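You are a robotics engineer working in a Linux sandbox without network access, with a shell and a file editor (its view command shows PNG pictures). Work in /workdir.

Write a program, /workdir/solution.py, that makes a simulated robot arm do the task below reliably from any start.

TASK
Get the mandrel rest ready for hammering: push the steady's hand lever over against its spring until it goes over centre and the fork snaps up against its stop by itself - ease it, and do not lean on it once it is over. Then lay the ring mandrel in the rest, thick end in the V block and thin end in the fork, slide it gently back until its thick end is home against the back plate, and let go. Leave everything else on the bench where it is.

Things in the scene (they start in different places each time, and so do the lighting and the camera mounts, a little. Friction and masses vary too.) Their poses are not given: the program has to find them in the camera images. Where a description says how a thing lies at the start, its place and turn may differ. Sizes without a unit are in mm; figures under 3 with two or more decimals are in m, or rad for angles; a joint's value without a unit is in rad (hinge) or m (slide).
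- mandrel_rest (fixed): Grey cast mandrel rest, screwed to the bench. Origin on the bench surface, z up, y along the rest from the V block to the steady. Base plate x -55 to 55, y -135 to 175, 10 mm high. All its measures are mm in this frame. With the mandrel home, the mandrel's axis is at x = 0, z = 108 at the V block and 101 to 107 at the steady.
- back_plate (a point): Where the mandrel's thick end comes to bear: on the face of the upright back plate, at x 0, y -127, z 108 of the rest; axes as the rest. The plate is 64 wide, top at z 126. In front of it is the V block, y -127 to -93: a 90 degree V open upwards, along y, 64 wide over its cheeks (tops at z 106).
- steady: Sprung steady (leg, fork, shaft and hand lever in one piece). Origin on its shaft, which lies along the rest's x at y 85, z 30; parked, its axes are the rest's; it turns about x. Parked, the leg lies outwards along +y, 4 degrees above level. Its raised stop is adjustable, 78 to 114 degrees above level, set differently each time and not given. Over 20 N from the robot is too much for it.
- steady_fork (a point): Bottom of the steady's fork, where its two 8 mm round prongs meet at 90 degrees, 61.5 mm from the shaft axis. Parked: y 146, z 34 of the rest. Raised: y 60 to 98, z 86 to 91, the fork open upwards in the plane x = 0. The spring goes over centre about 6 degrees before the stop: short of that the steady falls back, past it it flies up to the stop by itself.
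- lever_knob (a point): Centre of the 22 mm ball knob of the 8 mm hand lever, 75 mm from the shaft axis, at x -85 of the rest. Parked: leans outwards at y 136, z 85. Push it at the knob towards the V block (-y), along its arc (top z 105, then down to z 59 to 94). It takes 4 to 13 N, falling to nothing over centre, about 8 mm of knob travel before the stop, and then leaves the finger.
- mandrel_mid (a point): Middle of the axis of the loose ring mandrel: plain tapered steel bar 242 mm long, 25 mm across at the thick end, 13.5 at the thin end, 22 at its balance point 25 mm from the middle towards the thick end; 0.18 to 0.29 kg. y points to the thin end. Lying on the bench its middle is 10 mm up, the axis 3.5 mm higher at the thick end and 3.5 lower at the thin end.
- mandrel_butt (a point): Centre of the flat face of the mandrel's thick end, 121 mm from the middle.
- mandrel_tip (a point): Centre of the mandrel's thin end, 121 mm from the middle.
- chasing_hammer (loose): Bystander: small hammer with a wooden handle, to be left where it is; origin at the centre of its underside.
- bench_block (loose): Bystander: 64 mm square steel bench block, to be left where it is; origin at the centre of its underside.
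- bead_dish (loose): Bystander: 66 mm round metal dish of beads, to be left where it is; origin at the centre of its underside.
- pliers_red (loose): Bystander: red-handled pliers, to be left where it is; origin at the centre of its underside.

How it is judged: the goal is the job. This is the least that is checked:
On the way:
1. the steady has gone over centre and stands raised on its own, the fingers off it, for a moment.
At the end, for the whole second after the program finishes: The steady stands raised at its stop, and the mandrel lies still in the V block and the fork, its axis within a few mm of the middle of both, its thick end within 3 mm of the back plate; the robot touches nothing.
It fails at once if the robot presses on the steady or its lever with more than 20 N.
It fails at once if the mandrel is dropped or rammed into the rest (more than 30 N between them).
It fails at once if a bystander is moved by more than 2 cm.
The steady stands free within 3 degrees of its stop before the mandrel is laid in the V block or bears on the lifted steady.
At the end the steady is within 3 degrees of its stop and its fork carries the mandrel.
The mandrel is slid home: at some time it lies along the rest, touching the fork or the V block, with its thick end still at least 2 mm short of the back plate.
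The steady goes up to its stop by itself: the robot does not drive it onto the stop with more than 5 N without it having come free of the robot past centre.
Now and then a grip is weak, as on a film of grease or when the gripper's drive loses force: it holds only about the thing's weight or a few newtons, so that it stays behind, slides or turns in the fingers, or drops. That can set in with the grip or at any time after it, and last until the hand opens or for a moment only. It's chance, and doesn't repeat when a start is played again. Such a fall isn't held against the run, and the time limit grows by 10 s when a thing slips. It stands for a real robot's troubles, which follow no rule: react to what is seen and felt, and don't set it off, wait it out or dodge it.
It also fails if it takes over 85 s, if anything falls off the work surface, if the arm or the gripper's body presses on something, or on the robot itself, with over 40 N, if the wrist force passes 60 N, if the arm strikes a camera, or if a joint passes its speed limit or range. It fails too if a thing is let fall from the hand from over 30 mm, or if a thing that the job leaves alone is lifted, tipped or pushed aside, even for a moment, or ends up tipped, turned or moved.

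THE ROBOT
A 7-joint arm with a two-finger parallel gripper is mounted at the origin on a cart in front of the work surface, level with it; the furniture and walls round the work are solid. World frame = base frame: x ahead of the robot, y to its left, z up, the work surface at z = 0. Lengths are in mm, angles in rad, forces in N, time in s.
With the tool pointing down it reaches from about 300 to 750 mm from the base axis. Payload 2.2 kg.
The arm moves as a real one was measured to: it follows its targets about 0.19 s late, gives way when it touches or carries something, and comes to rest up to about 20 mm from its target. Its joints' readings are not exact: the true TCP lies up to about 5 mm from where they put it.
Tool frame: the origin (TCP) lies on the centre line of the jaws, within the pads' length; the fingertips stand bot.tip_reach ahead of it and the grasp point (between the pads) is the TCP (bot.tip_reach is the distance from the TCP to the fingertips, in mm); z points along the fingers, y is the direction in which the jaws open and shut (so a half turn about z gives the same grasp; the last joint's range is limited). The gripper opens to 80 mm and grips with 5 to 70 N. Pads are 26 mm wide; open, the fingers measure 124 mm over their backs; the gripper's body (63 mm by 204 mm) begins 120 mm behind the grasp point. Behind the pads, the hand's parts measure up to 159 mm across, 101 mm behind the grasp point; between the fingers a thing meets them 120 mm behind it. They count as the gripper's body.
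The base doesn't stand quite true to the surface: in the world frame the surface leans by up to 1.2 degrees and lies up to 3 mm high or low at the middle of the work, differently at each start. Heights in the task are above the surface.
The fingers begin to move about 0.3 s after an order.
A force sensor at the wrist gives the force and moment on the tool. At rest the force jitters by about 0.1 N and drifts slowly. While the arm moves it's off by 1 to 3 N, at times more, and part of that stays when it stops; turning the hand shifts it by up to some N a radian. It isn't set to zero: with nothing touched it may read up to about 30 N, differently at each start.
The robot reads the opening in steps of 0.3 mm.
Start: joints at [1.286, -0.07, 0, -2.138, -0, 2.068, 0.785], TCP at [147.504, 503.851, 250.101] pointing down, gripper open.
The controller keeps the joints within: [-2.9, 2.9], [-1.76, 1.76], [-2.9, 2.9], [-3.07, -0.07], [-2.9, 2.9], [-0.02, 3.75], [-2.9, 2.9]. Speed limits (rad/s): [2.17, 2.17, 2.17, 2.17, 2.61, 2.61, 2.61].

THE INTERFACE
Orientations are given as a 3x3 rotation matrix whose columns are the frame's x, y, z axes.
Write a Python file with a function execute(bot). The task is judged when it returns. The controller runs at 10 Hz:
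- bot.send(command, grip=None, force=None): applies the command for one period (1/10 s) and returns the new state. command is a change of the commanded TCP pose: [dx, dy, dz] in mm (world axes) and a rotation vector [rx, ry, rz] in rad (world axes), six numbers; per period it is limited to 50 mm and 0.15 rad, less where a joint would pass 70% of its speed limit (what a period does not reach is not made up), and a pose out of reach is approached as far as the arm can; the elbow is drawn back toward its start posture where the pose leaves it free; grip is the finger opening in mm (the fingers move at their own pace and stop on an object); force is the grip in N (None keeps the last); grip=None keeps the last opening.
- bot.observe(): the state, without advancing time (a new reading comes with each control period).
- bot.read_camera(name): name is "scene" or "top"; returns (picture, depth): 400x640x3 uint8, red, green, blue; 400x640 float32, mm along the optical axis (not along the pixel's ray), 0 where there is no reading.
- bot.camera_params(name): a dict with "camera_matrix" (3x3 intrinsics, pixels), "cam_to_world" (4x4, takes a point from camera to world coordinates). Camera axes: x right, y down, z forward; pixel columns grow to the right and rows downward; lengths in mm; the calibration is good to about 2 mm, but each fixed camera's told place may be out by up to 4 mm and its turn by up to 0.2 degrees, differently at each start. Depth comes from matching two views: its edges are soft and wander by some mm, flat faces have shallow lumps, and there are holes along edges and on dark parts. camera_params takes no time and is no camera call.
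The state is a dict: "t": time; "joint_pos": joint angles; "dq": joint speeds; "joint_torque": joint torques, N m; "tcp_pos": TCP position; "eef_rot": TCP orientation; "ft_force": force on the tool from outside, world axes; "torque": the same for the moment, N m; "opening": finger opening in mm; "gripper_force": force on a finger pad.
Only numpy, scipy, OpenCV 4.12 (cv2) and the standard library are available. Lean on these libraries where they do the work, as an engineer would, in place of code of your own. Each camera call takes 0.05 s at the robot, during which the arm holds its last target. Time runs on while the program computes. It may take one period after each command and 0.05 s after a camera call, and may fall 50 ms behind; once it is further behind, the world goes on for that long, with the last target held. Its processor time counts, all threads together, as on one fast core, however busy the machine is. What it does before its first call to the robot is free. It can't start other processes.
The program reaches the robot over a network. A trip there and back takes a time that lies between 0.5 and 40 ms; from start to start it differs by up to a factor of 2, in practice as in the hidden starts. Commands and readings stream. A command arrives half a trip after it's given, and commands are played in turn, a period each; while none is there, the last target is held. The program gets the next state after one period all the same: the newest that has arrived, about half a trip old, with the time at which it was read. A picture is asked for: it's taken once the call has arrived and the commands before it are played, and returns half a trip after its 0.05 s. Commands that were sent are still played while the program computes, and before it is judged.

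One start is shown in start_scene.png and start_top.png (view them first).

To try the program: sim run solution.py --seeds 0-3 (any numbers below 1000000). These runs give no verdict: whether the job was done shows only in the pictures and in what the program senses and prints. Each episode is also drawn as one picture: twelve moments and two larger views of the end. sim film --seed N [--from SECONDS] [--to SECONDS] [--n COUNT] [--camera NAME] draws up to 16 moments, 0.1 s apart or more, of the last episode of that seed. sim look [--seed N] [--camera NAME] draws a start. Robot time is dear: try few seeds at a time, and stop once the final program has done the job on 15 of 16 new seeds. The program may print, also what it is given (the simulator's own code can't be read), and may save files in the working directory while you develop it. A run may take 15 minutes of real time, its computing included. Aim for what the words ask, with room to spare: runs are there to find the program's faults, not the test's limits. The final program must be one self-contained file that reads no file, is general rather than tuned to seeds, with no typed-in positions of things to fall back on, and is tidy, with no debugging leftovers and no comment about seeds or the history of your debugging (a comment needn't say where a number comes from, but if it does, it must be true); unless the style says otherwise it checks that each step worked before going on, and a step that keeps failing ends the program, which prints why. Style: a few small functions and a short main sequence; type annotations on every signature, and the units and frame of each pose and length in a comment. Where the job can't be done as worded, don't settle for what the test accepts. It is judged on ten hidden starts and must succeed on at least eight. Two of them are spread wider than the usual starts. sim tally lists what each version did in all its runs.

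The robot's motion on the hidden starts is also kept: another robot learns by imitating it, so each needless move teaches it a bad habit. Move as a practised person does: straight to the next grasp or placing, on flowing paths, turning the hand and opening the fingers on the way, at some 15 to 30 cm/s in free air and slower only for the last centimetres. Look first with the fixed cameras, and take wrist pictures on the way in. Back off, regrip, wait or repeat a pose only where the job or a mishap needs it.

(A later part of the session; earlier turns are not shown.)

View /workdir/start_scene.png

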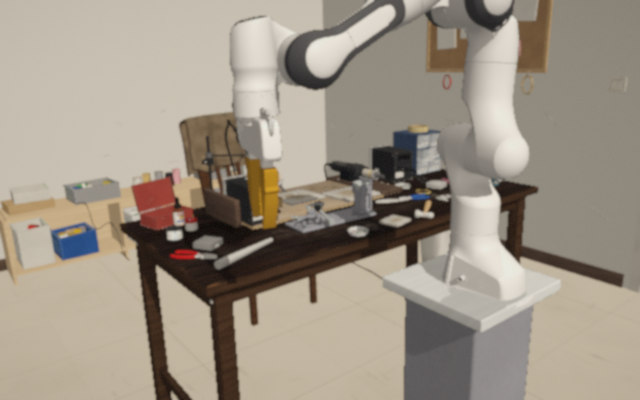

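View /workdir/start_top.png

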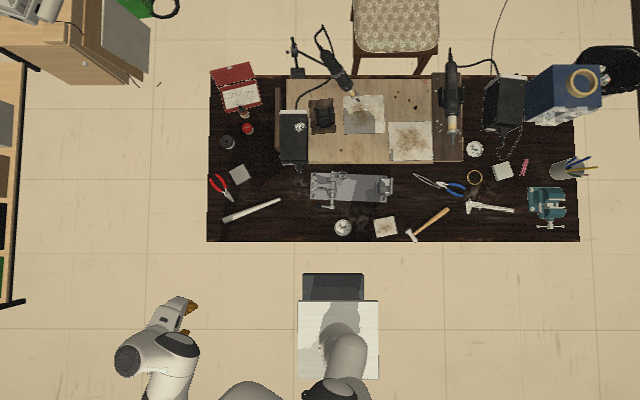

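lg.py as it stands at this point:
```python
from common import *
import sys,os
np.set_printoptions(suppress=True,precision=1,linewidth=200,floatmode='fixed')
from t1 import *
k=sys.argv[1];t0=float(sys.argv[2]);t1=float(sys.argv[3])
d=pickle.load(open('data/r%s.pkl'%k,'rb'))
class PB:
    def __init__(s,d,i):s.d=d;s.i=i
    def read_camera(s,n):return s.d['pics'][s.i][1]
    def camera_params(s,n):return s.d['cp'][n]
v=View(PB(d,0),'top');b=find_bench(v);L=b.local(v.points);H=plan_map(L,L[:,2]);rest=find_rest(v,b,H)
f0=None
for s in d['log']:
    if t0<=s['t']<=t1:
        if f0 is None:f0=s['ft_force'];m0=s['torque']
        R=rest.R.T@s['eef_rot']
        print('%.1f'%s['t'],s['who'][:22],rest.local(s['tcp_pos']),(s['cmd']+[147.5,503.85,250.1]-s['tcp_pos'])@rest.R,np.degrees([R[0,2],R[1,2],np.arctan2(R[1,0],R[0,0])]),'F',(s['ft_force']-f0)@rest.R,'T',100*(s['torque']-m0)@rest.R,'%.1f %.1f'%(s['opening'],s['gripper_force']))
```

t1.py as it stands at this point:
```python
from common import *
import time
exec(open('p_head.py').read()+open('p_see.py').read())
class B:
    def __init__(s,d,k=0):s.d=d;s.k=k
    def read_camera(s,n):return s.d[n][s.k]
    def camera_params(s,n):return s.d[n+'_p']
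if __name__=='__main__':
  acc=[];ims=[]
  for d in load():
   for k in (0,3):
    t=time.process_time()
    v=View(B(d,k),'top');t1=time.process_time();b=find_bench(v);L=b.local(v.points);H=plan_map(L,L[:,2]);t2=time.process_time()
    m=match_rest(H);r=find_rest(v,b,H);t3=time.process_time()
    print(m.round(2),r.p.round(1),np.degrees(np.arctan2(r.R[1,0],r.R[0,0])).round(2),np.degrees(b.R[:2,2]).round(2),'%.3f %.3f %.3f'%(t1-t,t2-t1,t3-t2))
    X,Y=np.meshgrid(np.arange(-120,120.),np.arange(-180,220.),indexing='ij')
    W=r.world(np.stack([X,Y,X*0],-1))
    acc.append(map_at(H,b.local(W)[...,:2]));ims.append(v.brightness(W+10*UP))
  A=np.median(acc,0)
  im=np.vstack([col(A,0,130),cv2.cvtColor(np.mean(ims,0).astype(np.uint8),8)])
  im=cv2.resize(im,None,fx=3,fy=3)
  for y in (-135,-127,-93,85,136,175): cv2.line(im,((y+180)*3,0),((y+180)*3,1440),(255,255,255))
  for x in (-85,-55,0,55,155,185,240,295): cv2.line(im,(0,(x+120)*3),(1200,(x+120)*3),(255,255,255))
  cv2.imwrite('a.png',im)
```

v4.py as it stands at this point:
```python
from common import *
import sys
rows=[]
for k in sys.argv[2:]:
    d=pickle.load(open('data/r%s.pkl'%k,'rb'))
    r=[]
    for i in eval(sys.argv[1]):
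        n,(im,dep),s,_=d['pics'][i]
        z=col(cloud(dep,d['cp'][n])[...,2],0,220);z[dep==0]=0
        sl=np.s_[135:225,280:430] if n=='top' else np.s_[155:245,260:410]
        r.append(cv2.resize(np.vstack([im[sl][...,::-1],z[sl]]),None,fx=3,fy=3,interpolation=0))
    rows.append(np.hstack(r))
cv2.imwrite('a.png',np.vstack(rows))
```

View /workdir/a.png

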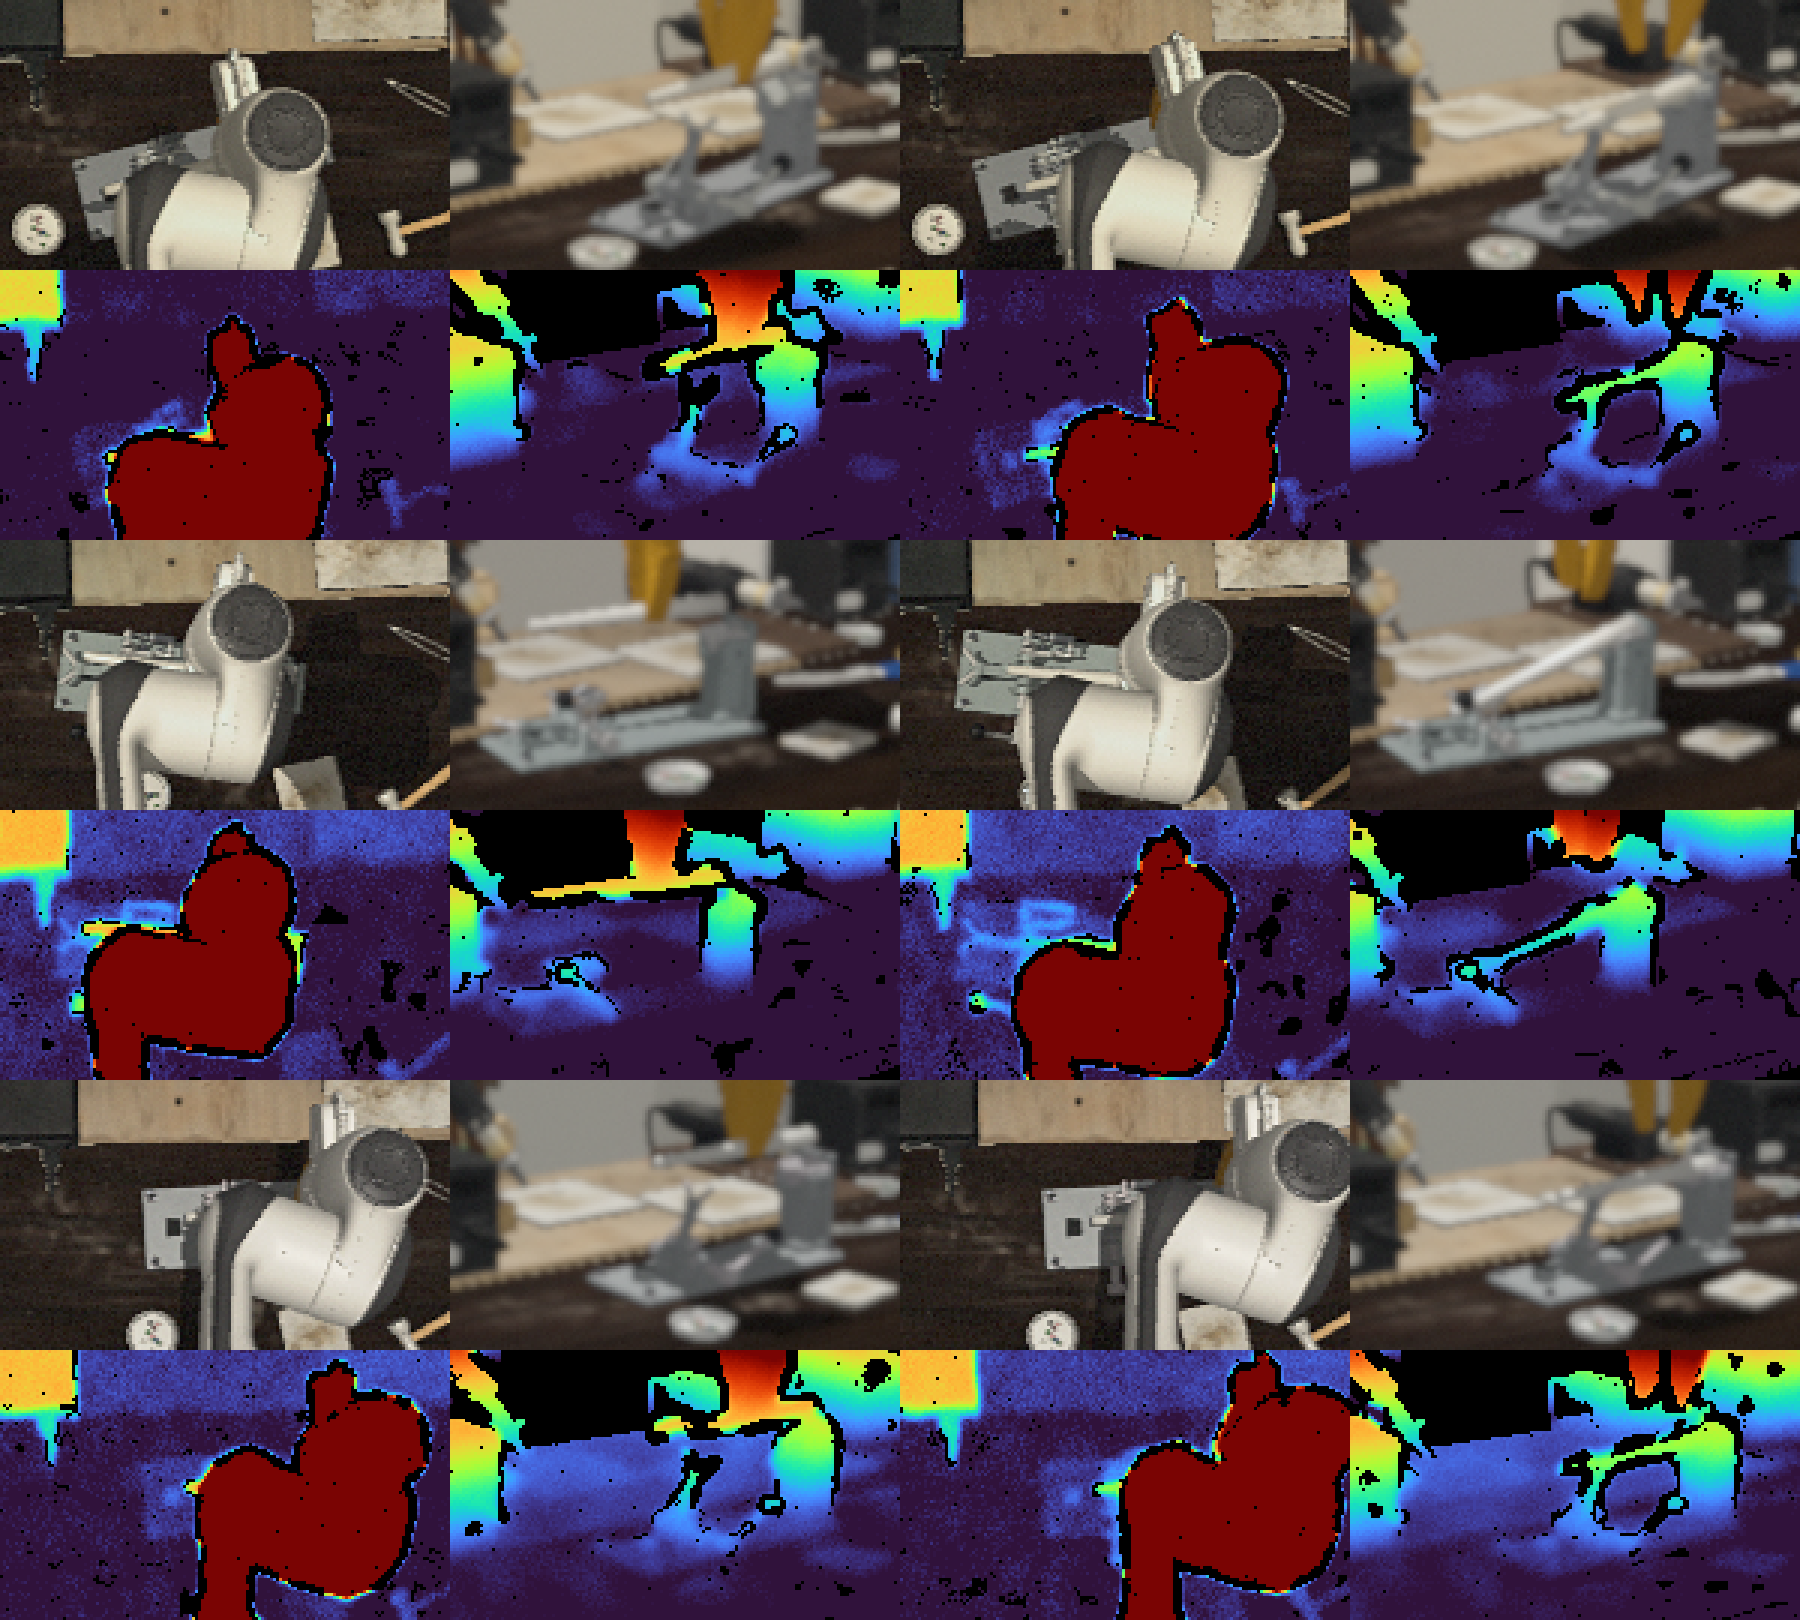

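```bash
cd /workdir; python3 lg.py 44521 17 23 | cut -c1-150 | awk 'NR%3==0'; cat > t3.py <<'E'
from t1 import *
exec(open('p_man.py').read())
for d in load():
    v=View(B(d,0),'top');b=find_bench(v);L=b.local(v.points);H=plan_map(L,L[:,2]);r=find_rest(v,b,H)
    P=r.local(v.points)
    def cen(m,ax,w0): w=P[m,2]-w0; return (P[m,ax]*w).sum()/w.sum()
    leg=(abs(P[:,0])<20)&(P[:,1]>110)&(P[:,1]<135)&(P[:,2]>18)
    sh=(abs(P[:,1]-85)<20)&(P[:,0]>-75)&(P[:,0]<-25)&(P[:,2]>18)
    print('leg x %.1f shaft y %.1f'%(cen(leg,0,18),cen(sh,1,18)-85))
E
python3 t3.py; time (for s in $(seq 200 223); do sim look --seed $s --camera top; done) | tail -3; ls pics | head -50
```

```bash
cd /workdir; python3 v4.py "[1,1]" 49658 45290 44521
```

View /workdir/a.png

```text
17.2 settle<execute [  2.3 -17.1 154.0] [ 5.6  2.3 12.9] [ -0.3   0.0 -90.8] F [ 0.3 -0.1 -0.3] T [-1.3 -0.4  1.4] 18.2 49.8
17.5 settle<execute [  2.3 -16.9 153.5] [ 3.0  0.9 14.1] [ -0.2   0.4 -90.9] F [-0.2 -0.2 -0.5] T [-4.4  0.7  1.9] 18.2 49.8
17.9 execute<execute [  2.0 -16.2 152.6] [ 1.6 -0.6  0.0] [ -0.2   0.7 -90.9] F [ 0.0 -0.1  0.1] T [-7.1 -0.7  0.2] 18.2 49.8
18.2 execute<execute [  0.1 -15.1 141.2] [ 2.7 -3.5  1.4] [ -0.2   0.8 -90.7] F [ 0.3 -0.0 -0.5] T [-5.2  2.2  0.3] 18.2 49.8
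18.6 execute<execute [ -0.3 -16.6 131.8] [ 3.3 -3.9  3.4] [ -0.0   0.4 -90.2] F [ 0.3  0.1 -0.3] T [-3.5  2.1 -0.5] 18.2 49.8
18.9 execute<execute [ -0.2 -18.0 125.1] [ 3.4 -3.1  2.5] [  0.1   0.0 -89.8] F [-0.2 -0.1 -0.1] T [-0.6  3.0  1.9] 18.2 49.8
19.1 execute<execute [  0.7 -18.3 118.3] [ 2.8 -2.7  1.9] [  0.2  -0.1 -89.7] F [ 0.4 -0.1  1.0] T [-0.4 -8.5  1.8] 18.2 49.8
19.4 execute<execute [  2.9 -18.4 115.9] [ 0.9 -2.5  0.8] [  0.5  -0.1 -89.7] F [ 0.2 -0.1  3.9] T [ 2.7 -3.8 -5.8] 18.2 49.8
19.8 execute<execute [  2.8 -18.4 115.7] [ 1.3 -2.5  1.9] [  0.5  -0.0 -89.6] F [0.1 0.1 6.1] T [ 7.0  3.0 -6.4] 18.2 49.8
20.1 execute<execute [  2.9 -18.4 115.7] [ 1.3 -2.5  4.9] [  0.6  -0.0 -89.5] F [-0.4  0.4  6.0] T [ 11.9  15.6 -12.7] 18.2 49.8
20.4 execute<execute [  3.0 -18.5 115.8] [ 0.5 -6.9  7.3] [  0.6   0.0 -89.5] F [-1.1  1.8  5.1] T [ 53.4  27.1 -11.3] 18.2 49.9
20.6 execute<execute [  3.0 -19.0 115.8] [ -0.6 -11.0   8.6] [  0.6   0.1 -89.6] F [0.7 2.3 2.4] T [ 62.9 -21.8 -10.3] 18.2 49.9
20.9 execute<execute [  2.1 -25.0 116.7] [ 1.8 -9.4  5.3] [  0.7  -0.1 -89.8] F [1.8 1.0 1.3] T [ 31.5 -42.5   3.3] 18.2 49.9
21.2 execute<execute [  2.5 -25.9 116.3] [  2.4 -13.1   3.9] [  0.7  -0.1 -89.9] F [-0.4  3.5  3.6] T [103.4  13.0  -8.4] 18.2 49.9
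21.6 execute<execute [  2.6 -26.0 116.2] [  1.9 -17.4   4.0] [  0.5   0.1 -89.9] F [-0.3  5.2  3.8] T [150.9  11.0  -6.2] 18.2 49.9
21.9 execute<execute [  2.7 -26.2 116.2] [  1.5 -21.7   4.1] [  0.2   0.3 -90.0] F [-0.0  6.9  4.1] T [194.1   8.3  -5.8] 18.2 49.9
22.1 execute<execute [  2.7 -26.4 116.2] [  1.4 -23.0   4.4] [  0.1   0.5 -90.0] F [-0.2  8.2  3.7] T [234.3   8.6  -4.1] 18.2 50.0
22.4 execute<execute [  2.5 -28.3 116.1] [  1.7 -16.6   4.5] [ -0.0   0.3 -89.9] F [0.3 0.6 2.6] T [ 6.0 -9.4  1.3] 23.8 0.0
22.8 glide<execute [ -0.7 -40.7 115.2] [ 5.1 -1.7  7.2] [ -0.3  -0.3 -90.3] F [0.3 0.0 2.2] T [-1.7  0.9 -1.4] 47.5 0.0
leg x 0.6 shaft y -0.3
leg x -2.8 shaft y 2.5
leg x 3.2 shaft y -1.5
leg x 1.2 shaft y -1.2
leg x -0.1 shaft y 0.3
leg x -1.4 shaft y -0.2
leg x -3.7 shaft y 1.7
leg x -0.2 shaft y 3.2
picture: /workdir/pics/look_24.png
picture: /workdir/pics/look_25.png
picture: /workdir/pics/look_26.png
film_12_1.png
film_12_2.png
film_12_3.png
film_15_1.png
film_15_2.png
film_15_3.png
film_9_0.png
look_10.png
look_11.png
look_12.png
look_13.png
look_14.png
look_15.png
look_16.png
look_17.png
look_18.png
look_19.png
look_2.png
look_20.png
look_21.png
look_22.png
look_23.png
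look_24.png
look_25.png
look_26.png
look_3.png
look_4.png
look_5.png
look_6.png
look_7.png
look_8.png
look_9.png
part_0_1.png

real	2m50.481s
user	0m1.518s
sys	0m0.546s
```

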